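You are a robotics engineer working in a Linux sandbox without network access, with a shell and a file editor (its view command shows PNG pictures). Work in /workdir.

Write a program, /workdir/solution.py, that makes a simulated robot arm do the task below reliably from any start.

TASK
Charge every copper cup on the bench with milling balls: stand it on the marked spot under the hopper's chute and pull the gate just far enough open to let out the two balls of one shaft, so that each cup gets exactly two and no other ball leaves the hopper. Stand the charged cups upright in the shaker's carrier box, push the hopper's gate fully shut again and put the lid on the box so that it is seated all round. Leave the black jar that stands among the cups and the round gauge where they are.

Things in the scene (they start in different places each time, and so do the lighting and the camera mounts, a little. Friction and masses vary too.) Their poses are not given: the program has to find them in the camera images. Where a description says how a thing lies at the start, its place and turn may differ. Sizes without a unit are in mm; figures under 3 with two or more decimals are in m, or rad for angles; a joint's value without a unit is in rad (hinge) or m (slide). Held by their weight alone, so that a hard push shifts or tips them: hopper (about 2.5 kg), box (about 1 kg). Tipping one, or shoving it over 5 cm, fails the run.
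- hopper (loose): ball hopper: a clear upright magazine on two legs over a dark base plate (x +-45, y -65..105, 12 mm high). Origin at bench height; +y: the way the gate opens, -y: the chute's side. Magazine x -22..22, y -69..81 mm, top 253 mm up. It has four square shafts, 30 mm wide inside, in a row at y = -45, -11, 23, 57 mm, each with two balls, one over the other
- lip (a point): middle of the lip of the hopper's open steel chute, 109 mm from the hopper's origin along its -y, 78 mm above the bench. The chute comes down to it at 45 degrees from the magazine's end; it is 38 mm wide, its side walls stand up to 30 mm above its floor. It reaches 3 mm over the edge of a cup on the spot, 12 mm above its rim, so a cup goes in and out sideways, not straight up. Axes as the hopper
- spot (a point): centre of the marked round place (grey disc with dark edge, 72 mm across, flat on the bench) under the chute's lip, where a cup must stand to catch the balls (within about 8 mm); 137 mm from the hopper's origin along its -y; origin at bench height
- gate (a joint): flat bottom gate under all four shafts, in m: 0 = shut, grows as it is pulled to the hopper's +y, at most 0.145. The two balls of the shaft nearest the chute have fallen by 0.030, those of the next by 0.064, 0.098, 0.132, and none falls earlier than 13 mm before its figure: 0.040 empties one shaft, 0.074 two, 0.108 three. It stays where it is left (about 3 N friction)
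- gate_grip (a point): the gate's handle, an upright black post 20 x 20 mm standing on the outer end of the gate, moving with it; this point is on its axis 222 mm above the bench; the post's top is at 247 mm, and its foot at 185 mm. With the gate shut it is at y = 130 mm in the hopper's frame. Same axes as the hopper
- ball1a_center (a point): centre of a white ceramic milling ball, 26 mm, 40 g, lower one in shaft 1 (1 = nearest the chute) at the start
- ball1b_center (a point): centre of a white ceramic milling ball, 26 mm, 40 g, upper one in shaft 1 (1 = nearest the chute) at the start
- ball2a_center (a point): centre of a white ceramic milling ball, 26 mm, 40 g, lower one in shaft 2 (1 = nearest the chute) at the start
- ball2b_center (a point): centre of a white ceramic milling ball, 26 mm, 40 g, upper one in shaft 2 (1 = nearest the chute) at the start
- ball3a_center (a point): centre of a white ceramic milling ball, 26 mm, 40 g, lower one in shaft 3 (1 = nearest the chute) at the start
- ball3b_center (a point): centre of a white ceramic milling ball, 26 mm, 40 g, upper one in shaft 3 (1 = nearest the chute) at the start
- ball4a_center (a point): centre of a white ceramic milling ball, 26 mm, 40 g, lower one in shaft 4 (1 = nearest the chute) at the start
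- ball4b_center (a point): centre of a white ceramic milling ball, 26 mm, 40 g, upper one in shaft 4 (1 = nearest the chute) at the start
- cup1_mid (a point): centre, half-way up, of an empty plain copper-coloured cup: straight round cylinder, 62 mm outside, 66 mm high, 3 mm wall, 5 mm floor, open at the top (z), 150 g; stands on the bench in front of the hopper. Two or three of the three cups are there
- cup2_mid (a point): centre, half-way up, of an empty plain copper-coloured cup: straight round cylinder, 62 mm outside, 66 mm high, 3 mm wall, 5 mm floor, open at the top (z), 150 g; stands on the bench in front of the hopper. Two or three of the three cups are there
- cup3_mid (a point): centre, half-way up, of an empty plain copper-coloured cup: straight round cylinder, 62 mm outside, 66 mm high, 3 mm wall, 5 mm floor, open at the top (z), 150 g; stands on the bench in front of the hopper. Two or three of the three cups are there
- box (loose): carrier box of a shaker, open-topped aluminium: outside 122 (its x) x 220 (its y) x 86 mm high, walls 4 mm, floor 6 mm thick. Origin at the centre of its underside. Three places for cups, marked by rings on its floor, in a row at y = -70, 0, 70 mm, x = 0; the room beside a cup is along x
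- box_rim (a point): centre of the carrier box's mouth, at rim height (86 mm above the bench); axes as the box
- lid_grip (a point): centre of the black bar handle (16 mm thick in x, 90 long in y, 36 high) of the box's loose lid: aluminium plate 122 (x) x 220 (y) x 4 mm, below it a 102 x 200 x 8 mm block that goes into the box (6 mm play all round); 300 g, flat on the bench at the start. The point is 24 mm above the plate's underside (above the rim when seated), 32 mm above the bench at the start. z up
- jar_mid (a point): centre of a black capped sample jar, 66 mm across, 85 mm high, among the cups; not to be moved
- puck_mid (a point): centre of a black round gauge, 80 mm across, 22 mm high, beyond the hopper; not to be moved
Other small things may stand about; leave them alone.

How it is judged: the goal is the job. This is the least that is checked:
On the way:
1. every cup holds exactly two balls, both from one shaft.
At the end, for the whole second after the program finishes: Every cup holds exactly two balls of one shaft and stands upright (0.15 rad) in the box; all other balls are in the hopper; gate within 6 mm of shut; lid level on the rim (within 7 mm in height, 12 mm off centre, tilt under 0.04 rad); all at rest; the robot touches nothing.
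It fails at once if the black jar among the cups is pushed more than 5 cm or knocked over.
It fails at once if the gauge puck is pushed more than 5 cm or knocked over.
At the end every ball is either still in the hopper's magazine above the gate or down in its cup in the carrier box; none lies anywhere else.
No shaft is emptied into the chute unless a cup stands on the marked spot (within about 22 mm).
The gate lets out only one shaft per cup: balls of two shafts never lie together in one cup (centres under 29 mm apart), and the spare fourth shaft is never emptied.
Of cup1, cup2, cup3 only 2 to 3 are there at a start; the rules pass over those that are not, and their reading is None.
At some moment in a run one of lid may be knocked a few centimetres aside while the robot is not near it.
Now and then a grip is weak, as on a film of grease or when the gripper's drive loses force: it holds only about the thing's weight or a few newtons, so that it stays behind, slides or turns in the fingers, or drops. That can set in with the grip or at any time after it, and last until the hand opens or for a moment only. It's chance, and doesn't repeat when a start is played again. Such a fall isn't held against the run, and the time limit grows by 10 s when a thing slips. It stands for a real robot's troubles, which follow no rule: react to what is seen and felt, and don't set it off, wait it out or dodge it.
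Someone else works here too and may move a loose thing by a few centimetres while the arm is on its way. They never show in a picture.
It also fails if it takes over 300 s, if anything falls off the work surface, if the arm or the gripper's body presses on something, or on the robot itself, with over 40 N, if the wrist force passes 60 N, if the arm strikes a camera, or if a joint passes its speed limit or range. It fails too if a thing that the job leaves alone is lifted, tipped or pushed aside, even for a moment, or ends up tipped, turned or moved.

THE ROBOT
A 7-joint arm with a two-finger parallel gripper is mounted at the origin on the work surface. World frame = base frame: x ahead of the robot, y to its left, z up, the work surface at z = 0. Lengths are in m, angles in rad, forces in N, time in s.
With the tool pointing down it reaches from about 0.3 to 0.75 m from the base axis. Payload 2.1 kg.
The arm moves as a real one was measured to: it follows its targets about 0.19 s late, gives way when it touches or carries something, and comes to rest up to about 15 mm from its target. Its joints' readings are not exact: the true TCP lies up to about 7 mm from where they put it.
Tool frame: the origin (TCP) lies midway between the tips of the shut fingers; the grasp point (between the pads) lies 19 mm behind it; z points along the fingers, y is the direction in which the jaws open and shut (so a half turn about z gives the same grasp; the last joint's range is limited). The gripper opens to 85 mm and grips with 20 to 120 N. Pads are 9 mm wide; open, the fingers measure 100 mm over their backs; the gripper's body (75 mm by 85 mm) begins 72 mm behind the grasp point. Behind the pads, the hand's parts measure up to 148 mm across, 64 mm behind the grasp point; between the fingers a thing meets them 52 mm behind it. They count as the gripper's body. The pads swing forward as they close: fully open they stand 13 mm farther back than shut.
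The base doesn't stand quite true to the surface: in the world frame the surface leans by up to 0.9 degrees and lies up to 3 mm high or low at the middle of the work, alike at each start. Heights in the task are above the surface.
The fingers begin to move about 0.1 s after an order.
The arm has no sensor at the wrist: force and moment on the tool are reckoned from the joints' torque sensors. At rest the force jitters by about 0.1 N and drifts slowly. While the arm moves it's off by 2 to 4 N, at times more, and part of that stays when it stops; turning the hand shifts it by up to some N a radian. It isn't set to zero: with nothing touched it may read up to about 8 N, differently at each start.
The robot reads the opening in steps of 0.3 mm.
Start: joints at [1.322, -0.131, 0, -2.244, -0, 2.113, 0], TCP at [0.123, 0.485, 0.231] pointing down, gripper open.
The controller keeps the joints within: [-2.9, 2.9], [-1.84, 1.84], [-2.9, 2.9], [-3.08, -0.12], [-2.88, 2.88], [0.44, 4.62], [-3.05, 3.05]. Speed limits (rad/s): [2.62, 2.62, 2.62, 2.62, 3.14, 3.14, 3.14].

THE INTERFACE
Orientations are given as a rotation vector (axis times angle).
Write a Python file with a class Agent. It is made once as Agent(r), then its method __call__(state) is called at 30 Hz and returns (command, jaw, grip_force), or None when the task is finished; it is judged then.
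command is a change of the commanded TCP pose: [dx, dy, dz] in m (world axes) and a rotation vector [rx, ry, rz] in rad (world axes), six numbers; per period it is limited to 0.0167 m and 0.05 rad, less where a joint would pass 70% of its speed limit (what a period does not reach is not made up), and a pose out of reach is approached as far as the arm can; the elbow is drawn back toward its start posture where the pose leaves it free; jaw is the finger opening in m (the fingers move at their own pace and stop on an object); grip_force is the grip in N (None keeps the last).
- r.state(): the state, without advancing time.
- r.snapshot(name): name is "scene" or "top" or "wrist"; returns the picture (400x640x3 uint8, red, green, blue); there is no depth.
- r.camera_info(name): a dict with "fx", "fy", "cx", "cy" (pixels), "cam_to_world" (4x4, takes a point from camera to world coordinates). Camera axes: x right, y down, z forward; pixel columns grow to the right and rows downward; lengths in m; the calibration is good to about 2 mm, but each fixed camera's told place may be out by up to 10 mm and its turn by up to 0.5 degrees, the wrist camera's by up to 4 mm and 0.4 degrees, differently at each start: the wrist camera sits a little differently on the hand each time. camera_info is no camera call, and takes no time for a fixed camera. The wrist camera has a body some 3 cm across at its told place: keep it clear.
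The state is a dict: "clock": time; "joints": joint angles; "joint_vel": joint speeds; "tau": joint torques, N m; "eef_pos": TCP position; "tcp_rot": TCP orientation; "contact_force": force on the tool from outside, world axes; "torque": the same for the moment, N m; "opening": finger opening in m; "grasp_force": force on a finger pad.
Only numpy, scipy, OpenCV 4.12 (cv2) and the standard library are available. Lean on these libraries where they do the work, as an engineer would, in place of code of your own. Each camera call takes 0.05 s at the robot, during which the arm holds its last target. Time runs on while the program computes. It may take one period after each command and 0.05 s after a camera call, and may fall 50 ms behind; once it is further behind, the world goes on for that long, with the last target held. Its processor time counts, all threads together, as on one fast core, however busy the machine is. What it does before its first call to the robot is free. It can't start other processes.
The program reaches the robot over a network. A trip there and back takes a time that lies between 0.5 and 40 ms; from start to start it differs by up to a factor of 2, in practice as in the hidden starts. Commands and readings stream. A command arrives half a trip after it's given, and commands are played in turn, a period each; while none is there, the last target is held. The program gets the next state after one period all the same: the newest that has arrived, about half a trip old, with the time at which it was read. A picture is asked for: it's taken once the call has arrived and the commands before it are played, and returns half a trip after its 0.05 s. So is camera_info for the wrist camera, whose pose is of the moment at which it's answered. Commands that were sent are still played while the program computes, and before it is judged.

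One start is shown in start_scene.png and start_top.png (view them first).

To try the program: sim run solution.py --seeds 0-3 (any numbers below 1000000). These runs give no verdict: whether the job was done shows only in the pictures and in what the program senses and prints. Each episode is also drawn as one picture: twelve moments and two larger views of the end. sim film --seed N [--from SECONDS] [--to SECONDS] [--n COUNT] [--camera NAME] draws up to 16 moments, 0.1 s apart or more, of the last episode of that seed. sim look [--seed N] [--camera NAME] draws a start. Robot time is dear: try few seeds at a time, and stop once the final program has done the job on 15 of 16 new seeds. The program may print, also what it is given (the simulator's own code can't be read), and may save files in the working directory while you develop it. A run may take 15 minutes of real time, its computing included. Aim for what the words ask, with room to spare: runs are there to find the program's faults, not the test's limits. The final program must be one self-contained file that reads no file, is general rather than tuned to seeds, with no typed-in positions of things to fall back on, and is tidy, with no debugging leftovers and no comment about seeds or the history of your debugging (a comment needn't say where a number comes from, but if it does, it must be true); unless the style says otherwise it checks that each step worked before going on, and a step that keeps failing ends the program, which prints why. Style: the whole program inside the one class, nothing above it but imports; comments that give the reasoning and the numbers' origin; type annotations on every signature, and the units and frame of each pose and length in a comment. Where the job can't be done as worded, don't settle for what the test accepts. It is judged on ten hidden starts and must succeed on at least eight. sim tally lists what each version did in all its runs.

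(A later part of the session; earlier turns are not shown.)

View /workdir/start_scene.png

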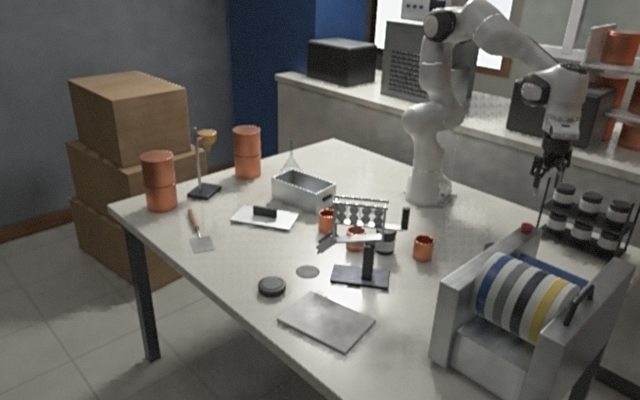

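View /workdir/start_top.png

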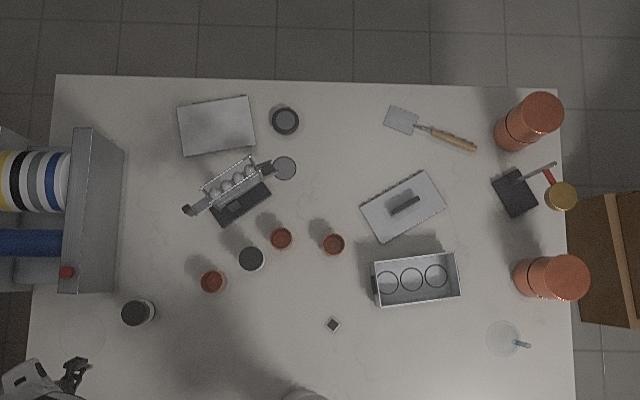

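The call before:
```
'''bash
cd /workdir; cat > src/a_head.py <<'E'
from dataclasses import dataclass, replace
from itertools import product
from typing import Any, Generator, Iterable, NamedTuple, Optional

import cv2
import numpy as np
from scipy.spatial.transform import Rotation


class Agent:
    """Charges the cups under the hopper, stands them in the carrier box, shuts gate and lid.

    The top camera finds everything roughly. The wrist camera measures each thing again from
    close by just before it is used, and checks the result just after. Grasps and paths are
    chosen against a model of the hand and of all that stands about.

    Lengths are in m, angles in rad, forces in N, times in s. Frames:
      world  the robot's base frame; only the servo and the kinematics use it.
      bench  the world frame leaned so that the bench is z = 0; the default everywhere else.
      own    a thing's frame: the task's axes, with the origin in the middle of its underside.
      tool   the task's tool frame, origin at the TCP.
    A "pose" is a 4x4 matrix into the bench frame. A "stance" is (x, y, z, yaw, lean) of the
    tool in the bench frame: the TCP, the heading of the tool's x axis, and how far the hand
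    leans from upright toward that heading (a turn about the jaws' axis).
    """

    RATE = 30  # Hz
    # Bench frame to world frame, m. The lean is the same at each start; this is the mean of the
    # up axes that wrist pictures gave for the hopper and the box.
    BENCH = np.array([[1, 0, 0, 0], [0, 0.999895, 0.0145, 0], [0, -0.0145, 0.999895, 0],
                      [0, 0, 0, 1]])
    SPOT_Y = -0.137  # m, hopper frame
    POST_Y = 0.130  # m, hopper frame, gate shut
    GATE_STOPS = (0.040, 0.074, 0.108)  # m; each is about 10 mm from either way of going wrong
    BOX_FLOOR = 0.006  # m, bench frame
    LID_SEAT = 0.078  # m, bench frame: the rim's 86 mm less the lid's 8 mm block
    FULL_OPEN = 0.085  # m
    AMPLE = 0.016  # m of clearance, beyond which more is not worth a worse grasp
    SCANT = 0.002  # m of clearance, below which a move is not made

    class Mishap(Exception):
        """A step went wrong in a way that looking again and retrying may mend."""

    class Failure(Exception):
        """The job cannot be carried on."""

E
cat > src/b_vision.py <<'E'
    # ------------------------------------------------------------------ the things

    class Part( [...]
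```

        """Makes sure, if the picture shows it, that a cup holds what it should."""
        balls = self.count_balls(view, cup)
        if balls is not None and balls != 2 * cup.charged:
            raise self.Mishap(f"a cup holds {balls} balls instead of {2 * cup.charged}")

    def lid_yaws(self, yaw: float) -> list:
        """The tool's two yaws for the lid lying at a yaw: jaws across the handle."""
        skew = np.pi / 2
        if self.held is self.lid:
            skew = self.stance[3] - self.lid.yaw
        return [yaw + skew, yaw + skew + np.pi]

    def plan_lid(self, place: np.ndarray, ignore: Iterable[Thing] = ()) -> Optional[Site]:
        """The Site for the lid at a place (a pose, m)."""
        yaws = self.lid_yaws(np.arctan2(place[1, 0], place[0, 0]))
        leans = [self.stance[4]] if self.held else [0.0]
        return self.plan_site(self.lid, place, leans, self.stance[3], yaws, ignore)

    def plan_spot(self, cup: Thing, leans: Iterable[float], ignore: Iterable[Thing] = ()
                  ) -> Optional[Site]:
        """The Site for a cup on the spot, or up to 5 mm off it if something stands too near."""
        solids = self.solids([cup, *ignore])
        places = self.spot() + np.c_[np.vstack([(0, 0), self.circle(0.0025, count=8),
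                                                self.circle(0.005, count=12)]), np.zeros(21)]
        gaps = np.minimum(self.distances(places + (0, 0, 0.01), solids) - 0.031, 0.006)
        best = gaps.argmax()
        if gaps[best] < self.SCANT:
            return None
        away = self.hopper.yaw - np.copysign(np.pi / 2, next(iter(leans)))
        return self.plan_site(cup, self.upright(places[best]), leans, away, ignore=ignore)

    def plan_fetch(self, cup: Thing, ignore: Iterable[Thing] = ()) -> Optional[Site]:
        """The best grasp of a cup that also allows it to be stood on the spot."""
        best = None
        for lean in self.LEANS:
            if best and best.merit > self.AMPLE - 0.004 - 0.01 * abs(abs(lean) - self.LEANS[0]):
                break
            there = self.plan_spot(cup, [lean], ignore)
            here = there and self.plan_site(cup, cup.pose, [lean], there.stance[3], ignore=ignore)
            if here and (not best or min(here.merit, there.merit) > best.merit):
                best = here._replace(merit=min(here.merit, there.merit))
        return best

    def free_slot(self, cup: Thing) -> np.ndarray:
        """The pose (m) for the next cup in the box: the end rings first, then the middle one.

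        The end cups go 1 mm inside their rings, which evens out the play (6 mm at the wall,
        7 mm between cups); the third goes midway between them as they really stand.
        """
        taken = [self.box.inward(other.pose[:3, 3])[1] for other in self.all_of("cup")
                 if other is not cup and self.in_box(other)]
        slots = [-0.069, 0.069, np.mean(taken) if len(taken) == 2 else 0.0]
        for y in slots:
            if all(abs(y - other) > 0.064 for other in taken):
                return self.upright(self.box.outward((0, y, self.BOX_FLOOR)))
        raise self.Failure("the cups in the box leave no room for the next")

    def plan_slot(self, cup: Thing, lean: float) -> Optional[Site]:
        """The Site for a cup in the box, with the jaws across the box, where there is room."""
        yaws = self.box.yaw + np.array([-np.pi / 2, np.pi / 2])
        return self.plan_site(cup, self.free_slot(cup), [lean], self.stance[3], yaws)

    def set_aside(self, thing: Thing) -> Generator:
        """Moves a cup or the lid to the nearest bare place that is well clear of the spot."""
        if self.held is not thing:
            yield from self.pick(thing, lambda: self.plan_lid(thing.pose) if thing is self.lid else
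                                 self.plan_site(thing, thing.pose, self.LEANS, self.stance[3]))
        keep_free = np.array([[*self.spot()[:2], 0, 0, 0, 0, 0.1, 0.055]], np.float32)
        solids = np.vstack([self.solids(), keep_free, self.clutter])
        turns, wanted = ((0, -0.4, 0.4, -0.8, 0.8), 0.014) if thing is self.lid else ((0,), 0.035)
        places = sorted(product(np.arange(0.36, 0.73, 0.02), np.arange(-0.42, 0.43, 0.02), turns),
                        key=lambda p: np.hypot(*(p[:2] - thing.xy)) + 0.05 * abs(p[2]))
        own = self.load(thing.kind, np.eye(4))
        for start in range(0, len(places), 100):
            poses = np.array([self.upright((x, y, 0), thing.yaw + turn)
                              for x, y, turn in places[start:start + 100]])
            points = own[:, :3] @ poses[:, :3, :3].transpose(0, 2, 1) + poses[:, None, :3, 3]
            for pose in poses[(self.distances(points, solids) - own[:, 3]).min(axis=1) > wanted]:
                if self.in_box(replace(thing, pose=pose)):
                    continue
                site = (self.plan_lid(pose) if thing is self.lid else
                        self.plan_site(thing, pose, [self.stance[4]], self.stance[3]))
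                if site and site.merit > 0.006:
                    yield from self.put(site, 0.010)
                    yield from self.measure(thing)
                    return
        raise self.Failure(f"there is no free place for the {thing.kind}")

    # ------------------------------------------------------------------ the job's steps

    def fetch(self, waiting: list) -> Generator:
        """Stands one of the waiting cups on the spot, or moves what prevents that."""
        if not self.held:
            waiting = sorted(waiting, key=lambda cup: np.linalg.norm(cup.xy - self.spot()[:2]))
            cup = next((cup for cup in waiting if (site := self.plan_fetch(cup)) and site.merit > 0.002),
                       None)
            if not cup:
                yield from self.make_room(waiting)
                return
            yield from self.pick(cup, lambda: self.plan_fetch(cup))
        cup, lean = self.held, self.stance[4]
        site = self.plan_spot(cup, [lean])
        if site:
            # From 70 mm back and 110 mm up, the spot shows beside the cup in the hand.
            back = self.hopper.outward((0, self.SPOT_Y - 0.07, 0.11)) - self.spot()
            yield from self.travel(self.along(site.stance, [back])[0])
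            yield from self.measure(self.hopper)
            site = self.plan_spot(cup, [lean])
        if not site:
            yield from self.set_aside(cup)
            return
        yield from self.put(site, 0.010)
        yield from self.measure(cup, self.hopper)

    def make_room(self, waiting: list) -> Generator:
        """Sets aside the lid or a cup that keeps every waiting cup from the spot."""
        loose = sorted([self.lid, *waiting], key=lambda thing: self.distances(
            self.spot(), self.solids(set(self.things) - {thing})).item())
        if not self.plan_spot(waiting[0], self.LEANS, loose):
            raise self.Failure("something that must stay where it is leaves no room on the spot")
        for thing in loose:
            if (self.plan_lid(thing.pose) if thing is self.lid else
                    self.plan_site(thing, thing.pose, self.LEANS, self.stance[3])):
                yield from self.set_aside(thing)
                return
        raise self.Failure("there is no room to grasp a cup")

    def move_gate(self, goal: float, cup: Optional[Thing] = None) -> Generator:
        """Sets the gate to goal (m); cup must stand on the spot for it.

        The jaws close along the gate's way, so the pull does not rest on friction.
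        """
        hopper = self.hopper

        def at_post(gate: float, height: float) -> np.ndarray:
            return np.r_[hopper.outward((0, self.POST_Y + gate, height)), hopper.yaw, 0]

        # At 0.212 m the tips pass the gate plate and the knuckles pass the magazine's top by
        # 20 mm; 0.29 m is 43 mm above the post. 46 mm of opening fit beside the magazine.
        grip_height, look_height, opening = 0.212, 0.29, 0.046
        self.jaw = opening
        for attempt in range(5):
            standoff = at_post(hopper.gate, look_height)
            yield from self.travel(standoff)
            view = yield from self.look()
            self.find_gate(view)
            if self.gate_zero is None:
                self.gate_zero = hopper.gate
            short = goal + self.gate_zero - hopper.gate
            if abs(short) < 0.005 if cup else (attempt and short > -0.003):
                return
            if np.abs(at_post(hopper.gate, look_height) - standoff)[:2].max() > 0.012:
                continue
            yield from self.glide([at_post(hopper.gate, z) for z in (look_height - 0.01, grip_height)])
            yield from self.settle(0.0015)
            yield from self.close_hand(0.020, 20.0)
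            if cup:
                self.watch_cup(cup)
            # Shutting aims 3 mm past the stop: a few N, too little to shift the hopper.
            target = goal + self.gate_zero - (0.0 if cup else 0.003)
            yield from self.glide([at_post(target, grip_height)], 0.07)
            yield from self.settle(0.005)
            hopper.gate = hopper.inward(self.measured()[:3, 3])[1] - self.POST_Y
            self.stance = at_post(hopper.gate, grip_height)
            yield from self.open_hand(opening)
            self.yielding = False
            yield from self.glide([at_post(hopper.gate, look_height)], 0.2)
        raise self.Mishap(f"the gate stays at {hopper.gate:.3f} m instead of {goal:.3f} m")

    def find_gate(self, view: View) -> None:
        """Measures the hopper and its gate in a picture from above the post."""
        hopper = self.hopper
        if not self.find(view, hopper):
            raise self.Mishap("the hopper is not to be seen where it was")
        fits = [view.fit(replace(hopper, gate=hopper.gate + change), self.looks["hopper"][:1],
                         (0.002, 0, 0.001, 0, 0, 0, 0.005)) for change in np.arange(-5, 6) * 0.005]
        post = max(fits, key=lambda fit: fit.support)
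        if post.support < 0.4:
            raise self.Mishap("the gate's post is not to be seen")
        hopper.pose, hopper.gate = post.pose, post.gate

    def watch_cup(self, cup: Thing) -> None:
        """A last check from the top, where the arm does not hide it, that the cup has not been
        moved off the spot. That camera is good to about 8 mm here."""
        seen = replace(cup)
        self.things[self.things.index(cup)] = seen
        found = self.find(self.top_view(), seen)
        self.things[self.things.index(seen)] = cup
        if found and np.linalg.norm(seen.xy - self.spot()[:2]) > 0.015:
            cup.pose = seen.pose
            raise self.Mishap("the cup is no longer on the spot")

    def charge(self, cup: Thing) -> Generator:
        """Empties the next shaft into the cup on the spot."""
        yield from self.move_gate(self.GATE_STOPS[self.shafts_emptied], cup)
        self.shafts_emptied += 1
        cup.charged = True

    def stow(self, cup: Thing) -> Generator:
        """Stands a charged cup in the box."""
        def plan() -> Optional[Agent.Site]:
            leans = [lean for lean in self.LEANS[:6] if self.plan_slot(cup, lean)]
            return self.plan_site(cup, cup.pose, leans or self.LEANS, self.hopper.yaw - np.pi / 2)

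        if self.held is not cup:
            yield from self.pick(cup, plan)
        lean = self.stance[4]
        site = self.plan_slot(cup, lean)
        if site:
            # From nearer the middle, an end wall shows beside the cup in the hand.
            inward = 0.6 * (self.box.xy - self.free_slot(cup)[:2, 3])
            yield from self.travel(self.along(site.stance, [(*inward, 0.105)])[0])
            yield from self.measure(self.box)
            site = self.plan_slot(cup, lean)
        if not site:
            yield from self.set_aside(cup)
            return
        yield from self.glide(self.along(site.stance, [(0, 0, 0.095)]))
        yield from self.settle(0.0012)
        yield from self.glide(self.along(site.stance, [(0, 0, 0.02)]), 0.09)
        yield from self.put(site, 0.010)
        view = yield from self.measure(cup)
        self.check_charge(view, cup)

    def cover(self) -> Generator:
        """Puts the lid on the box and makes sure that it has dropped in."""
        lid, box = self.lid, self.box
        inside = [box, *self.all_of("cup")]
        if self.held is not lid:
            yield from self.pick(lid, lambda: self.plan_lid(lid.pose, inside if self.in_box(lid) else ()))

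        def plan() -> Agent.Site:
            site = self.plan_lid(self.upright(box.outward((0, 0, self.LID_SEAT)), box.yaw), inside)
            if not site:
                raise self.Failure("there is no room to put the lid on")
            return site

        # From 100 mm to the side that it comes from, the lid leaves most of the box in sight.
        side = np.copysign(0.1, box.inward(lid.pose[:3, 3])[0])
        yield from self.travel(self.along(plan().stance, [box.pose[:3, :3] @ (side, 0, 0.07)])[0])
        yield from self.measure(box)
        site = plan()
        yield from self.glide(self.along(site.stance, [(0, 0, 0.025)]), 0.2)
        yield from self.settle(0.0012)
        # A lid whose block is caught on the rim stands 8 mm high.
        yield from self.put(site, 0.005)
        yield from self.measure(lid)
        off = np.abs(box.inward(lid.outward([(0, y, 0) for y in (-0.1, 0.1)]))[:, :2]) - (0, 0.1)
        if np.abs(off).max() > 0.007:
            raise self.Mishap(f"the lid lies {np.abs(off).max():.3f} m off the box")

    def recover(self) -> Generator:
        """Gets the hand free after a mishap and looks again at what is about."""
        self.yielding = False
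        if self.held and self.state["opening"] > self.GRIPS[self.held.kind].width - 0.007:
            return
        yield from self.open_hand(self.FULL_OPEN)

    def next_step(self) -> Optional[Generator]:
        """The step that the state of things calls for; None once the job is done."""
        cups = [cup for cup in self.all_of("cup")
                if cup is self.held or not (cup.charged and self.in_box(cup))]
        for cup in cups:
            if cup.charged:
                return self.stow(cup)
        for cup in cups:
            if cup is not self.held and np.linalg.norm(cup.xy - self.spot()[:2]) < 0.007:
                return self.charge(cup)
        if cups:
            return self.set_aside(self.lid) if self.held is self.lid else self.fetch(cups)
        if not self.gate_shut:
            return self.shut_gate()
        return None if self.covered else self.finish()

    def shut_gate(self) -> Generator:
        yield from self.move_gate(0.0)
        self.gate_shut = True

    def finish(self) -> Generator:
        yield from self.cover()
        self.covered = True

    def run(self) -> Generator:
        """The whole job: one step after another, each retried after a mishap."""
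        self.gate_shut = self.covered = False
        yield from self.survey()
        mishaps = 0
        while step := self.next_step():
            try:
                yield from step
                mishaps = 0
            except self.Mishap as mishap:
                mishaps += 1
                if mishaps == 4:
                    raise self.Failure(f"a step failed four times, last because {mishap}") from mishap
                print(f"{self.state['clock']:.0f} s: {mishap}; trying again")
                yield from self.recover()
        print(f"Done: {self.shafts_emptied} cups charged and boxed, gate shut, lid seated.")
E
cat > build.sh <<'E'
cat src/[a-f]_*.py > solution.py; cat solution.py debug.py > dev.py
E
cat > debug.py <<'E'


import pickle, os, time
_Base = Agent
class Agent(_Base):
    def __init__(s, r):
        s.log=[]; s.views=[]; s.dir='/workdir/runs/%d'%(time.time()*1000%1e9); os.makedirs(s.dir); print('DIR',s.dir); s.k=0
        s.txt=open(s.dir+'/log.txt','w',buffering=1); s.num=open(s.dir+'/num.bin','wb',buffering=0)
        super().__init__(r)
    def say(s,*a): print('%.1f'%s.state['clock'],*a,file=s.txt)
    def __call__(s, st):
        o=super().__call__(st)
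        s.num.write(np.r_[st['clock'],s.stance,s.twist(s.expected,s.BENCH@s.measured()),st['contact_force'],st['opening'],st['grasp_force'],s.integral,st['joints'],s.held is not None].tobytes())
        return o
    def keep(s,view,image,tag):
        s.k+=1; view.k=s.k; s.say('VIEW',s.k,tag,s.stance.round(3))
        np.save(f'{s.dir}/{s.k}.npy',image); s.cur=view
    def find(s,view,thing,*a,**k):
        b=thing.pose[:3,3].copy(); ok=super().find(view,thing,*a,**k)
        s.say('  find',view.k,thing.kind,ok,(thing.pose[:3,3]*1e3).round(1),'d',((thing.pose[:3,3]-b)*1e3).round(1),'yaw %.1f g %.1f'%(thing.yaw*57.3,thing.gate*1e3),'sup',[round(x,2) for x in view.sups[-2:]])
        return ok
    def check_hold(s,view,tool):
        try: super().check_hold(view,tool)
        finally: s.say('  hold',((s.hold@(0,0,s.GRIPS[s.held.kind].height,1))[:3]*1e3).round(1),'sup %.2f'%s.held.support,'tilt',s.held.pose[:2,2].round(3))
    def count_balls(s,view,cup):
        n=super().count_balls(view,cup); s.say('  balls',n); return n
    def touch_down(s,f):
        d=yield from super().touch_down(f); s.say('touch %.1f'%(d*1e3),'xyerr',((s.measured()[:2,3]-s.stance[:2])*1e3).round(1)); return d
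    def find_gate(s,v):
        super().find_gate(v); s.say('  gate %.1f'%(s.hopper.gate*1e3),[round(x,2) for x in v.sups[-11:]])
    def put(s,site,*a):
        s.say('PUT',site.stance.round(3),site.opening,np.round(site.empty_way,3).tolist(),np.round(site.laden_way,3).tolist(),round(site.merit,4)); yield from super().put(site,*a)
    def close_hand(s,*a):
        s.say('close',s.stance.round(3),((s.measured()[:3,3]-s.stance[:3])*1e3).round(1)); yield from super().close_hand(*a); s.say('closed',s.state['opening'],s.state['grasp_force'])
    def next_step(s):
        g=super().next_step(); s.say('STEP',g and g.__name__); return g
    def recover(s,*a):
        s.say('RECOVER',*a); yield from super().recover(*a)
_V=_Base.View; _cur=[]
class _View(_V):
    def __init__(v,image,info,camera):
        super().__init__(image,info,camera); v.sups=[]
        if _cur:
            a=_cur[0]; a.k+=1; v.k=a.k; a.say('VIEW',a.k,a.stance.round(3)); v.f=open(f'{a.dir}/{a.k}.pkl','wb',buffering=0); pickle.dump((image,info,camera,a.state['opening']),v.f)
    def fit(v,start,parts,*a,**k):
        t=super().fit(start,parts,*a,**k); v.sups.append(t.support)
        if _cur: pickle.dump((t.kind,len(parts),t.pose,t.gate,t.support,v.solids,np.packbits(v.clear)),v.f)
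        return t
Agent.View=_View
_i=Agent.__init__
def _init(s,r): _cur[:]=[s]; _i(s,r)
Agent.__init__=_init
E
sh build.sh; cat > off.py <<'E'
# offline: detection + planning on top pictures
import numpy as np,cv2,pickle,time,sys
from multiprocessing import Pool
np.set_printoptions(precision=3,suppress=True,linewidth=200)
import solution; A=solution.Agent
rec,log=pickle.load(open('data/p0.pkl','rb')); ci=rec[0][2]
class Rb:
    def state(s): return log[0][0]
def mk(s):
    a=A(Rb()); C=np.linalg.inv(a.BENCH)@ci['cam_to_world']; C[:2,3]+=(-.008,-.01)
    v=a.View(cv2.imread(f'L/top{s}.png')[...,::-1],ci,C); a.take_stock(v); a.stance=np.array([.5,0,.36,0,0]); a.overview=v
    return a
def job(s):
    a=mk(s); t=time.process_time(); o='%d '%s+' '.join('%s%.2f'%(t.kind[0],t.support) for t in a.things[1:])
    sp=a.spot(); o+=' | gap '+' '.join('%s%d'%(k[0],1e3*(a.distances(sp+(0,0,.01),a.solids([t for t in a.things if t.kind!=k]))-.031)) for k in ('jar','puck','box','lid','cup'))
    cups=a.all_of('cup')
    for c in cups:
        t0=time.process_time(); p=a.plan_fetch(c,[a.lid]+[x for x in cups if x is not c and np.linalg.norm(x.xy-sp[:2])<.12]); o+=' | '+('NONE' if not p else '%.0f y%.1f l%.2f'%(p.merit*1e3,*p.stance[3:]))+' %.1fs'%(time.process_time()-t0)
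    p=a.plan_slot(cups[0],.26); q=a.plan_lid(a.lid.pose); o+=' | slot %s lid %s'%(p and round(p.merit*1e3),q and round(q.merit*1e3))
    o+=' gate '+''.join('%d'%a.reachable(np.r_[a.hopper.outward((0,.13+g,z)),a.hopper.yaw,0],a.solids()) for g in (0,.108) for z in (.212,.29))
    return o
if __name__=='__main__':
    for o in Pool(4).imap(job,range(int(sys.argv[1]),int(sys.argv[2]))): print(o)
E
OMP_NUM_THREADS=1 python3 off.py 0 100
```

```text
0 b0.84 h0.48 l0.79 c0.65 c0.49 p0.91 j0.98 j0.91 | gap j69 p69 b69 l-22 c69 | 12 y-1.3 l0.26 0.3s | 12 y-1.3 l0.26 0.3s | slot 1 lid 12 gate 1111
1 b0.69 h0.43 l0.74 c0.69 c0.66 p0.98 j0.98 j0.97 | gap j69 p69 b69 l69 c-3 | 12 y-0.9 l0.26 0.5s | 12 y-1.5 l0.26 0.9s | slot 1 lid 12 gate 1111
2 b0.68 h0.46 l0.73 c0.54 c0.50 p0.95 j0.96 j0.94 | gap j69 p69 b69 l24 c19 | 12 y-1.8 l0.26 0.6s | 12 y-2.1 l0.26 0.5s | slot 2 lid 12 gate 1111
3 b0.74 h0.55 l0.75 c0.62 c0.59 c0.48 p0.96 j0.98 j0.96 | gap j69 p69 b69 l55 c69 | 12 y-1.2 l0.26 0.3s | 12 y-1.2 l0.26 0.3s | 12 y-1.2 l0.26 0.4s | slot 2 lid 12 gate 1111
4 b0.75 h0.47 l0.82 c0.60 c0.58 c0.53 p0.97 j0.97 j0.94 | gap j69 p69 b69 l69 c69 | 12 y-0.8 l0.26 0.3s | 12 y-1.1 l0.26 0.3s | 12 y-1.1 l0.26 0.3s | slot 1 lid 12 gate 1111
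5 b0.79 h0.52 l0.84 c0.58 c0.56 p0.95 j0.98 j0.82 | gap j69 p69 b69 l69 c69 | 12 y-1.5 l0.26 0.4s | 12 y-2.1 l0.26 0.4s | slot 2 lid 12 gate 1111
6 b0.72 h0.44 l0.73 c0.47 c0.34 p0.84 j0.94 | gap j69 p69 b69 l-9 c69 | 12 y-1.6 l0.26 0.5s | 12 y-1.6 l0.26 0.5s | slot 1 lid 13 gate 1111
7 b0.78 h0.55 l0.77 c0.45 c0.36 p0.95 j0.97 j0.90 | gap j69 p17 b69 l69 c69 | 12 y-1.1 l0.26 0.3s | 12 y-1.1 l0.26 0.3s | slot 1 lid 12 gate 1111
8 b0.75 h0.51 l0.71 c0.56 c0.51 c0.41 p0.94 j0.98 j0.95 | gap j69 p69 b69 l66 c22 | 12 y-1.6 l0.26 0.3s | 12 y-1.6 l0.26 0.3s | 12 y-1.6 l0.26 0.3s | slot 1 lid 12 gate 1111
9 b0.78 h0.46 l0.79 c0.58 c0.52 c0.47 p0.88 j0.95 j0.93 | gap j69 p69 b69 l49 c69 | 12 y-1.9 l0.26 0.3s | 12 y-1.6 l0.26 0.3s | 12 y-1.6 l0.26 0.3s | slot 2 lid 12 gate 1111
10 b0.64 h0.46 l0.76 c0.52 c0.46 c0.44 p0.87 j0.90 j0.83 | gap j69 p69 b69 l60 c69 | 12 y-1.6 l0.26 0.3s | 12 y-1.6 l0.26 0.3s | 12 y-1.6 l0.26 0.3s | slot 1 lid 13 gate 1110
11 b0.71 h0.47 l0.85 c0.52 c0.52 p0.95 j0.98 j0.92 | gap j69 p69 b69 l69 c1 | 12 y-2.0 l0.26 0.6s | 12 y-2.0 l0.26 0.6s | slot 1 lid 12 gate 1111
12 b0.78 h0.47 l0.81 c0.65 c0.61 c0.60 p0.93 j0.91 j0.85 | gap j69 p69 b69 l69 c69 | 12 y-0.9 l0.26 0.4s | 12 y-1.7 l0.26 0.3s | 12 y-0.9 l0.26 0.3s | slot 1 lid 13 gate 1111
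13 b0.79 h0.46 l0.70 c0.53 c0.53 c0.44 p0.87 j0.98 j0.91 | gap j69 p69 b69 l69 c69 | 12 y-1.8 l0.26 0.4s | 12 y-1.8 l0.26 0.3s | 12 y-1.8 l0.26 0.3s | slot 1 lid 13 gate 1110
14 b0.77 h0.50 l0.82 c0.60 c0.55 c0.50 p0.91 j0.99 j0.90 | gap j69 p69 b69 l17 c69 | 12 y-1.8 l0.26 0.4s | 12 y-1.8 l0.26 0.3s | 12 y-2.1 l0.26 0.4s | slot 1 lid 12 gate 1111
15 b0.75 h0.54 l0.79 c0.51 c0.42 c0.38 p0.93 j0.95 j0.91 | gap j50 p69 b69 l69 c15 | 12 y-1.8 l0.26 0.4s | 12 y-1.8 l0.26 0.4s | 12 y1.1 l0.26 0.4s | slot 1 lid 13 gate 1111
16 b0.82 h0.43 l0.74 c0.70 c0.64 c0.53 p0.98 j0.98 j0.88 | gap j69 p69 b69 l69 c-15 | 12 y-1.3 l0.26 0.3s | 12 y-1.3 l0.26 0.3s | 12 y-1.3 l0.26 0.3s | slot 2 lid 13 gate 1111
17 b0.75 h0.43 l0.80 c0.32 c0.28 c0.24 p0.80 j0.91 j0.85 | gap j69 p69 b69 l69 c69 | 12 y-1.7 l0.26 0.4s | 12 y-1.7 l0.26 0.4s | 12 y-1.7 l0.26 0.4s | slot 1 lid 13 gate 1111
18 b0.77 h0.50 l0.69 c0.64 c0.53 p0.93 j0.99 j0.93 | gap j69 p69 b69 l63 c69 | 12 y-1.4 l0.26 0.3s | 12 y-1.4 l0.26 0.3s | slot 1 lid 13 gate 1111
19 b0.73 h0.36 l0.77 c0.46 c0.39 c0.22 p0.89 j0.87 j0.87 | gap j69 p69 b69 l69 c69 | 12 y-1.1 l0.26 0.3s | 12 y-1.1 l0.26 0.3s | 12 y-0.3 l0.26 0.4s | slot 1 lid 12 gate 1111
20 b0.69 h0.52 l0.76 c0.58 c0.43 p0.93 j0.98 j0.91 | gap j69 p69 b69 l69 c54 | 12 y-1.6 l0.26 0.3s | 12 y-1.6 l0.26 0.3s | slot 1 lid 13 gate 1111
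21 b0.81 h0.51 l0.75 c0.53 c0.48 c0.42 p0.84 j0.95 j0.87 | gap j69 p69 b69 l66 c69 | 12 y-1.4 l0.26 0.4s | 12 y-1.4 l0.26 0.5s | 12 y-1.4 l0.26 0.5s | slot 1 lid 12 gate 1111
22 b0.82 h0.37 l0.88 c0.53 c0.51 c0.47 p0.80 j0.98 j0.89 | gap j69 p69 b69 l-21 c69 | 12 y-1.4 l0.26 0.3s | 12 y-1.4 l0.26 0.4s | 12 y-1.4 l0.26 0.4s | slot 1 lid 13 gate 1111
23 b0.68 h0.47 l0.76 c0.61 c0.61 c0.54 p0.95 j0.98 j0.92 | gap j69 p69 b69 l18 c69 | 12 y-1.8 l0.26 0.3s | 12 y-1.8 l0.26 0.3s | 12 y-1.8 l0.26 0.3s | slot 1 lid 12 gate 1100
24 b0.79 h0.50 l0.76 c0.44 c0.33 p0.93 j0.96 j0.87 | gap j69 p69 b69 l12 c69 | 12 y-1.5 l0.26 0.3s | 12 y-1.5 l0.26 0.3s | slot 1 lid 12 gate 1111
25 b0.76 h0.47 l0.71 c0.43 c0.40 c0.36 p0.89 j0.91 j0.82 | gap j69 p-5 b69 l-1 c69 | NONE 0.0s | NONE 0.0s | NONE 0.0s | slot 2 lid 13 gate 1111
26 b0.63 h0.46 l0.68 c0.47 c0.47 c0.41 p0.96 j0.98 j0.92 | gap j69 p69 b69 l69 c24 | 12 y-2.1 l0.26 0.5s | 12 y-1.8 l0.26 0.6s | 12 y-1.8 l0.26 0.5s | slot 1 lid 13 gate 1111
27 b0.79 h0.46 l0.69 c0.62 c0.55 c0.53 p0.94 j0.97 j0.92 | gap j69 p69 b69 l41 c69 | 12 y-1.8 l0.26 0.4s | 12 y-1.8 l0.26 0.5s | 12 y-1.8 l0.26 0.5s | slot 1 lid 13 gate 1110
28 b0.77 h0.52 l0.73 c0.57 c0.51 c0.50 p0.93 j0.98 j0.91 | gap j69 p56 b69 l60 c69 | 12 y-1.3 l0.26 0.3s | 12 y-1.3 l0.26 0.3s | 12 y-1.3 l0.26 0.3s | slot 1 lid 13 gate 1111
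29 b0.78 h0.54 l0.77 c0.52 c0.52 c0.45 p0.95 j0.98 j0.91 | gap j69 p69 b69 l69 c62 | 12 y-1.8 l0.26 0.3s | 12 y-1.8 l0.26 0.4s | 12 y-1.8 l0.26 0.3s | slot 1 lid 13 gate 1111
30 b0.82 h0.45 l0.71 c0.55 c0.29 p0.95 j0.97 j0.80 | gap j69 p69 b69 l36 c-3 | 12 y-1.4 l0.26 0.3s | 12 y2.0 l0.26 0.3s | slot 1 lid 12 gate 1111
31 b0.66 h0.50 l0.76 c0.55 c0.51 c0.44 p0.92 j0.98 j0.89 | gap j69 p69 b69 l35 c69 | 12 y-0.9 l0.26 0.3s | 12 y-1.4 l0.26 0.3s | 12 y-1.4 l0.26 0.3s | slot 1 lid 13 gate 1111
32 b0.79 h0.54 l0.82 c0.53 c0.51 p0.86 j0.94 j0.83 | gap j-5 p69 b69 l69 c33 | NONE 0.0s | NONE 0.0s | slot 2 lid 12 gate 1111
33 b0.83 h0.51 l0.74 c0.54 c0.51 c0.49 p0.91 j0.98 j0.85 | gap j69 p69 b69 l69 c45 | 12 y-1.7 l0.26 0.5s | 12 y-1.7 l0.26 0.4s | 12 y-1.7 l0.26 0.3s | slot 2 lid 12 gate 1110
34 b0.75 h0.43 l0.76 c0.33 c0.30 c0.25 p0.89 j0.87 j0.81 | gap j69 p69 b69 l69 c60 | 12 y-1.4 l0.26 0.3s | 12 y-0.9 l0.26 0.3s | 12 y-1.7 l0.26 0.3s | slot 1 lid 12 gate 1111
35 b0.67 h0.47 l0.71 c0.41 c0.35 c0.34 p0.77 j0.94 j0.89 | gap j69 p69 b69 l69 c69 | 12 y-1.5 l0.26 0.5s | 12 y-1.2 l0.26 0.5s | 12 y-1.2 l0.26 0.6s | slot 1 lid 12 gate 1111
36 b0.72 h0.41 l0.71 c0.39 c0.33 c0.24 p0.95 j0.94 j0.82 | gap j49 p69 b36 l1 c69 | 12 y-1.9 l0.26 0.4s | 12 y-1.6 l0.26 0.4s | 12 y2.5 l0.26 0.4s | slot 2 lid 12 gate 1111
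37 b0.78 h0.42 l0.80 c0.63 c0.51 c0.44 p0.88 j0.98 j0.93 | gap j69 p69 b69 l-33 c67 | 12 y-1.8 l0.26 0.4s | 12 y-1.8 l0.26 0.3s | 12 y-1.8 l0.26 0.3s | slot 1 lid 13 gate 1111
38 b0.76 h0.45 l0.79 c0.47 c0.36 c0.36 p0.93 j0.95 j0.89 | gap j69 p69 b69 l69 c66 | 12 y-1.3 l0.26 0.3s | 12 y-1.3 l0.26 0.3s | 12 y-1.3 l0.26 0.3s | slot 1 lid 12 gate 1111
39 b0.77 h0.45 l0.85 c0.54 c0.51 c0.48 p0.91 j0.98 j0.96 | gap j69 p69 b69 l69 c41 | 12 y-1.4 l0.26 0.3s | 12 y-1.1 l0.26 0.3s | 12 y-1.1 l0.26 0.3s | slot 1 lid 12 gate 1111
40 b0.78 h0.55 l0.78 c0.51 c0.50 p0.87 j0.97 j0.88 | gap j69 p49 b69 l36 c69 | 12 y-1.2 l0.26 0.5s | 12 y-1.2 l0.26 0.5s | slot 1 lid 12 gate 1111
41 b0.77 h0.51 l0.82 c0.40 c0.32 p0.89 j0.98 | gap j69 p69 b69 l18 c69 | 12 y-2.4 l0.26 0.4s | 12 y-1.4 l0.26 0.3s | slot 1 lid 13 gate 1111
42 b0.76 h0.45 l0.77 c0.37 c0.35 c0.31 p0.90 j0.95 j0.89 | gap j69 p69 b69 l69 c-8 | 12 y-1.6 l0.26 0.5s | 12 y-2.4 l0.26 0.5s | 12 y-1.6 l0.26 0.5s | slot 2 lid 13 gate 1111
43 b0.66 h0.45 l0.74 c0.52 c0.42 p0.97 j0.97 j0.88 | gap j69 p69 b69 l-17 c31 | 12 y-0.9 l0.26 0.3s | 12 y-1.5 l0.26 0.5s | slot 1 lid 12 gate 1111
44 b0.77 h0.53 l0.71 c0.57 c0.52 p0.89 j0.98 j0.95 | gap j69 p69 b69 l69 c69 | 12 y-1.3 l0.26 0.3s | 12 y-1.3 l0.26 0.4s | slot 1 lid 12 gate 1111
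45 b0.77 h0.54 l0.72 c0.55 c0.54 p0.86 j0.98 j0.95 | gap j69 p69 b69 l1 c69 | 12 y-1.4 l0.26 0.4s | 12 y-1.4 l0.26 0.5s | slot 1 lid 12 gate 1111
46 b0.70 h0.45 l0.73 c0.59 c0.53 p0.82 j0.93 j0.90 | gap j69 p69 b69 l69 c69 | 12 y-1.7 l0.26 0.3s | 12 y-1.7 l0.26 0.3s | slot 2 lid 12 gate 1111
47 b0.80 h0.50 l0.77 c0.60 c0.53 c0.45 p0.89 j0.96 j0.90 | gap j69 p69 b69 l69 c50 | 12 y-1.4 l0.26 0.4s | 12 y-1.4 l0.26 0.3s | 12 y-1.4 l0.26 0.3s | slot 1 lid 12 gate 1111
48 b0.73 h0.48 l0.73 c0.62 c0.59 c0.55 p0.92 j0.98 j0.88 | gap j69 p69 b69 l69 c19 | 12 y-1.7 l0.26 0.4s | 12 y-1.7 l0.26 0.5s | 12 y-1.7 l0.26 0.4s | slot 2 lid 12 gate 1111
49 b0.70 h0.48 l0.65 c0.43 c0.42 c0.38 p0.88 j0.91 j0.90 | gap j69 p69 b69 l69 c30 | 12 y-1.2 l0.26 0.5s | 12 y-1.2 l0.26 0.5s | 12 y-1.8 l0.26 0.5s | slot 1 lid 13 gate 1111
50 b0.72 h0.46 l0.70 c0.64 c0.60 c0.56 p0.89 j0.94 j0.90 | gap j69 p69 b69 l69 c39 | 12 y-1.6 l0.26 0.3s | 12 y-1.3 l0.26 0.3s | 12 y-1.0 l0.26 0.4s | slot 1 lid 12 gate 1111
51 b0.72 h0.47 l0.77 c0.58 c0.50 p0.95 j0.94 j0.91 | gap j69 p69 b69 l15 c28 | 12 y-1.5 l0.26 0.4s | 12 y-1.5 l0.26 0.4s | slot 1 lid 12 gate 1111
52 b0.71 h0.49 l0.68 c0.54 c0.43 p0.89 j0.92 j0.90 | gap j69 p69 b69 l39 c69 | 11 y1.6 l0.26 0.6s | 12 y-2.0 l0.26 0.5s | slot 1 lid 13 gate 1111
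53 b0.66 h0.59 l0.76 c0.75 c0.55 c0.48 p0.96 j0.94 j0.94 | gap j69 p69 b69 l-2 c42 | 12 y-1.8 l0.26 0.6s | 12 y-1.3 l0.26 0.6s | 12 y-0.2 l0.26 0.6s | slot 2 lid 12 gate 1111
54 b0.69 h0.47 l0.72 c0.32 c0.31 p0.81 j0.89 j0.87 | gap j3 p69 b69 l69 c69 | 5 y-0.4 l0.26 1.9s | 5 y-0.7 l0.26 1.4s | slot 1 lid 12 gate 1111
55 b0.78 h0.37 l0.71 c0.80 c0.70 p0.97 j0.98 j0.90 | gap j69 p69 b69 l42 c-19 | 12 y-1.9 l0.26 0.9s | 12 y-1.6 l0.26 0.4s | slot 1 lid 12 gate 1111
56 b0.63 h0.48 l0.72 c0.57 c0.45 c0.40 p0.90 j0.92 j0.92 | gap j69 p69 b69 l69 c69 | 12 y-0.9 l0.26 0.5s | 12 y-0.9 l0.26 0.5s | 12 y-0.9 l0.26 0.5s | slot 1 lid 13 gate 1111
57 b0.82 h0.48 l0.71 c0.55 c0.43 c0.42 p0.93 j0.97 j0.94 | gap j69 p69 b69 l69 c69 | 12 y-1.4 l0.26 0.4s | 12 y-1.1 l0.26 0.4s | 12 y1.0 l0.26 0.4s | slot 2 lid 12 gate 1111
58 b0.74 h0.47 l0.75 c0.49 c0.47 c0.43 p0.86 j0.90 j0.83 | gap j69 p69 b69 l69 c54 | 12 y-0.9 l0.26 0.3s | 12 y-1.5 l0.26 0.3s | 12 y-0.9 l0.26 0.3s | slot 2 lid 13 gate 1111
59 b0.69 h0.48 l0.72 c0.54 c0.51 p0.93 j0.99 | gap j69 p69 b69 l69 c69 | 12 y-1.3 l0.26 0.4s | 12 y-1.3 l0.26 0.4s | slot 2 lid 12 gate 1111
60 b0.68 h0.47 l0.77 c0.37 c0.36 p0.86 j0.99 j0.89 | gap j69 p69 b69 l69 c69 | 12 y-1.3 l0.26 0.3s | 12 y-0.8 l0.26 0.3s | slot 2 lid 12 gate 1111
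61 b0.77 h0.45 l0.70 c0.54 c0.51 c0.44 p0.98 j0.98 j0.92 | gap j69 p69 b69 l60 c-35 | 12 y-1.8 l0.26 0.4s | 12 y-1.8 l0.26 1.3s | 12 y-2.4 l0.26 0.5s | slot 1 lid 13 gate 1111
62 b0.72 h0.52 l0.73 c0.59 c0.58 c0.53 p0.77 j0.97 j0.94 | gap j69 p69 b69 l-2 c69 | 12 y-1.4 l0.26 0.4s | 12 y-1.4 l0.26 0.3s | 12 y-1.4 l0.26 0.3s | slot 2 lid 13 gate 1111
63 b0.69 h0.44 l0.67 c0.45 c0.41 p0.82 j0.96 j0.89 | gap j69 p69 b69 l69 c69 | 12 y-1.6 l0.26 0.4s | 12 y-1.6 l0.26 0.5s | slot 1 lid 12 gate 1111
64 b0.75 h0.55 l0.74 c0.65 c0.58 c0.52 p0.88 j0.98 j0.84 | gap j69 p69 b69 l69 c69 | 12 y-1.4 l0.26 0.3s | 12 y-1.4 l0.26 0.4s | 12 y-1.4 l0.26 0.4s | slot 2 lid 13 gate 1111
65 b0.71 h0.45 l0.69 c0.57 c0.45 p0.86 j0.88 j0.84 | gap j69 p69 b69 l39 c61 | 12 y-1.3 l0.26 0.2s | 12 y-1.8 l0.26 0.3s | slot 1 lid 12 gate 1111
66 b0.81 h0.50 l0.84 c0.70 c0.61 p0.92 j0.87 j0.87 | gap j69 p52 b69 l39 c69 | 12 y-1.1 l0.26 0.3s | 12 y-1.1 l0.26 0.3s | slot 2 lid 13 gate 1111
67 b0.81 h0.60 l0.87 c0.62 c0.51 c0.46 p0.89 j0.96 j0.88 | gap j69 p69 b62 l69 c-1 | 12 y-1.4 l0.26 0.3s | 12 y0.7 l0.26 0.3s | 12 y-1.4 l0.26 0.3s | slot 2 lid 13 gate 1111
68 b0.76 h0.50 l0.78 c0.41 c0.32 c0.31 p0.87 j0.91 j0.85 | gap j69 p69 b69 l10 c69 | 12 y-1.2 l0.26 0.5s | 12 y-1.2 l0.26 0.5s | 12 y-1.2 l0.26 0.5s | slot 1 lid 12 gate 1111
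69 b0.78 h0.42 l0.75 c0.45 c0.34 p0.83 j0.99 j0.84 | gap j69 p69 b69 l-33 c69 | 12 y-1.9 l0.26 0.6s | 12 y-0.9 l0.26 0.5s | slot 2 lid None gate 1111
70 b0.78 h0.50 l0.79 c0.49 c0.45 c0.34 p0.80 j0.92 j0.86 | gap j69 p69 b69 l69 c50 | 12 y-1.0 l0.26 0.3s | 12 y-1.0 l0.26 0.3s | 12 y-0.5 l0.26 0.3s | slot 2 lid 12 gate 1111
71 b0.58 h0.44 l0.64 c0.36 c0.33 c0.29 p0.80 j0.98 j0.83 | gap j69 p69 b69 l4 c69 | 12 y-1.2 l0.26 0.3s | 12 y-1.2 l0.26 0.3s | 12 y0.1 l0.26 0.4s | slot 1 lid 12 gate 1111
72 b0.80 h0.44 l0.73 c0.50 c0.46 c0.35 p0.92 j0.90 j0.83 | gap j69 p69 b69 l69 c-33 | 10 y-1.6 l0.44 2.6s | 12 y-1.6 l0.26 0.5s | 12 y-1.6 l0.26 0.5s | slot 1 lid 13 gate 1111
73 b0.77 h0.47 l0.67 c0.58 c0.44 p0.85 j0.96 j0.96 | gap j69 p51 b69 l-26 c69 | 12 y-1.2 l0.26 0.3s | 12 y-1.2 l0.26 0.3s | slot 1 lid 12 gate 1111
74 b0.84 h0.46 l0.75 c0.59 c0.51 c0.35 p0.90 j0.97 | gap j69 p69 b69 l69 c69 | 12 y-0.8 l0.26 0.5s | 12 y-1.9 l0.26 0.5s | 12 y2.8 l0.26 0.5s | slot 2 lid 12 gate 1111
75 b0.77 h0.46 l0.69 c0.58 c0.49 c0.48 p0.97 j0.98 j0.93 | gap j69 p69 b69 l69 c-21 | 12 y-1.7 l0.26 0.3s | 12 y-1.7 l0.26 0.3s | 10 y-2.0 l0.44 1.9s | slot 1 lid 13 gate 1111
76 b0.86 h0.49 l0.89 c0.69 c0.68 c0.58 p0.81 j0.96 j0.80 | gap j69 p69 b69 l69 c69 | 12 y-1.6 l0.26 0.3s | 12 y-1.6 l0.26 0.3s | 12 y-1.6 l0.26 0.3s | slot 1 lid 12 gate 1111
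77 b0.76 h0.47 l0.77 c0.58 c0.48 p0.91 j0.97 j0.94 | gap j69 p69 b69 l69 c69 | 12 y-0.9 l0.26 0.5s | 12 y-1.5 l0.26 0.5s | slot 2 lid 13 gate 1111
78 b0.71 h0.54 l0.84 c0.62 c0.58 c0.47 p0.86 j0.97 j0.92 | gap j69 p69 b69 l69 c69 | 12 y-1.3 l0.26 0.3s | 12 y-1.9 l0.26 0.3s | 12 y-1.3 l0.26 0.3s | slot 1 lid 12 gate 1111
79 b0.78 h0.35 l0.68 c0.33 c0.26 c0.23 p0.65 j0.70 j0.58 | gap j63 p69 b69 l69 c-7 | 12 y-1.7 l0.26 0.3s | 12 y-1.7 l0.26 0.3s | 12 y-1.7 l0.26 0.3s | slot 1 lid 12 gate 1111
80 b0.76 h0.49 l0.69 c0.69 c0.64 c0.57 p0.93 j0.95 j0.82 | gap j69 p69 b69 l69 c69 | 12 y-0.8 l0.26 0.5s | 12 y-1.1 l0.26 0.5s | 12 y-1.1 l0.26 0.3s | slot 1 lid 12 gate 1111
81 b0.79 h0.39 l0.79 c0.40 c0.40 c0.39 p0.94 j0.88 j0.88 | gap j62 p69 b69 l69 c-26 | 12 y-1.5 l0.26 0.4s | 12 y-1.3 l0.26 0.4s | 12 y-1.3 l0.26 0.8s | slot 1 lid 12 gate 1111
82 b0.82 h0.47 l0.69 c0.59 c0.55 c0.53 p0.89 j0.97 j0.86 | gap j69 p69 b69 l5 c58 | 12 y-2.0 l0.26 0.6s | 12 y-1.7 l0.26 0.6s | 12 y-1.7 l0.26 0.6s | slot 2 lid 12 gate 1111
83 b0.79 h0.48 l0.81 c0.34 c0.33 p0.81 j0.94 j0.88 | gap j69 p69 b69 l69 c69 | 12 y-0.9 l0.26 0.3s | 12 y-0.9 l0.26 0.3s | slot 1 lid 13 gate 1111
84 b0.70 h0.38 l0.82 c0.61 c0.50 c0.50 p0.87 j0.97 j0.96 | gap j69 p69 b69 l69 c-41 | 12 y-1.6 l0.26 0.3s | 12 y-1.6 l0.26 0.8s | 12 y-1.6 l0.26 0.3s | slot 1 lid 13 gate 1111
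85 b0.75 h0.51 l0.74 c0.41 c0.38 c0.36 p0.79 j0.98 | gap j69 p69 b69 l69 c69 | 12 y-1.1 l0.26 0.2s | 12 y-1.1 l0.26 0.3s | 12 y-0.9 l0.26 0.3s | slot 1 lid 12 gate 1111
86 b0.74 h0.49 l0.74 c0.37 c0.29 c0.28 p0.87 j0.90 j0.86 | gap j69 p69 b69 l69 c-11 | 12 y-1.7 l0.26 0.3s | 12 y0.9 l0.26 0.5s | 12 y-1.7 l0.26 0.4s | slot 1 lid 12 gate 1111
87 b0.76 h0.56 l0.72 c0.59 c0.50 c0.39 p0.92 j0.93 j0.87 | gap j69 p69 b69 l34 c69 | 12 y-1.1 l0.26 0.7s | 12 y-1.1 l0.26 0.5s | 12 y-1.4 l0.26 0.5s | slot 1 lid 12 gate 1111
88 b0.74 h0.42 l0.82 c0.50 c0.46 p0.93 j0.98 j0.92 | gap j69 p69 b69 l69 c-21 | 12 y-1.8 l0.26 0.3s | 12 y-1.3 l0.26 0.3s | slot 1 lid 13 gate 1111
89 b0.79 h0.46 l0.73 c0.63 c0.58 p0.98 j0.99 j0.95 | gap j69 p69 b69 l66 c-12 | 12 y-2.2 l0.26 0.9s | 12 y-1.9 l0.26 0.5s | slot 1 lid 13 gate 1111
90 b0.70 h0.47 l0.68 c0.46 c0.39 c0.35 p0.82 j0.94 j0.88 | gap j69 p69 b69 l69 c13 | 12 y-1.6 l0.26 0.3s | 12 y-1.3 l0.26 0.3s | 12 y-1.9 l0.26 0.4s | slot 1 lid 12 gate 1111
91 b0.76 h0.62 l0.73 c0.60 c0.48 p0.97 j0.98 j0.92 | gap j69 p69 b69 l69 c-23 | 11 y-1.2 l0.26 0.8s | 12 y-1.7 l0.26 0.4s | slot 1 lid 13 gate 1111
92 b0.81 h0.45 l0.71 c0.44 c0.38 c0.34 p0.90 j0.94 j0.91 | gap j69 p69 b69 l69 c44 | 12 y-1.4 l0.26 0.3s | 12 y-1.7 l0.26 0.3s | 12 y0.4 l0.26 0.3s | slot 1 lid 12 gate 1111
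93 b0.70 h0.42 l0.72 c0.47 c0.43 c0.39 p0.83 j0.91 j0.81 | gap j69 p69 b69 l-3 c24 | 12 y-1.5 l0.26 0.3s | 12 y-1.8 l0.26 0.3s | 12 y-1.5 l0.26 0.4s | slot 2 lid 13 gate 1111
94 b0.81 h0.37 l0.74 c0.60 c0.53 c0.36 p0.94 j0.93 j0.91 | gap j69 p69 b69 l69 c-32 | 12 y-1.2 l0.26 0.5s | 12 y-1.2 l0.26 0.5s | 12 y-0.5 l0.26 0.5s | slot 1 lid 13 gate 1111
95 b0.80 h0.57 l0.69 c0.64 c0.51 c0.51 p0.91 j0.96 | gap j69 p69 b69 l61 c69 | 12 y-1.4 l0.26 0.3s | 12 y-1.4 l0.26 0.4s | 12 y-1.4 l0.26 0.5s | slot 1 lid 12 gate 1111
96 b0.74 h0.53 l0.75 c0.45 c0.36 p0.86 j0.96 j0.84 | gap j69 p69 b69 l69 c69 | 12 y-1.1 l0.26 0.4s | 12 y-1.1 l0.26 0.4s | slot 2 lid 13 gate 1111
97 b0.73 h0.43 l0.68 c0.35 c0.29 p0.80 j0.97 | gap j16 p69 b69 l-26 c69 | 4 y-0.9 l0.26 0.8s | 4 y-1.4 l0.26 0.9s | slot 1 lid 13 gate 1111
98 b0.81 h0.39 l0.67 c0.58 c0.53 p0.94 j0.94 j0.86 | gap j69 p69 b69 l69 c69 | 12 y-1.7 l0.26 0.5s | 12 y-1.7 l0.26 0.5s | slot 1 lid 12 gate 1111
99 b0.72 h0.43 l0.85 c0.57 c0.44 p0.93 j0.95 j0.94 | gap j69 p69 b69 l36 c55 | 12 y-1.5 l0.26 0.3s | 12 y-1.5 l0.26 0.4s | slot 2 lid 13 gate 1111
```

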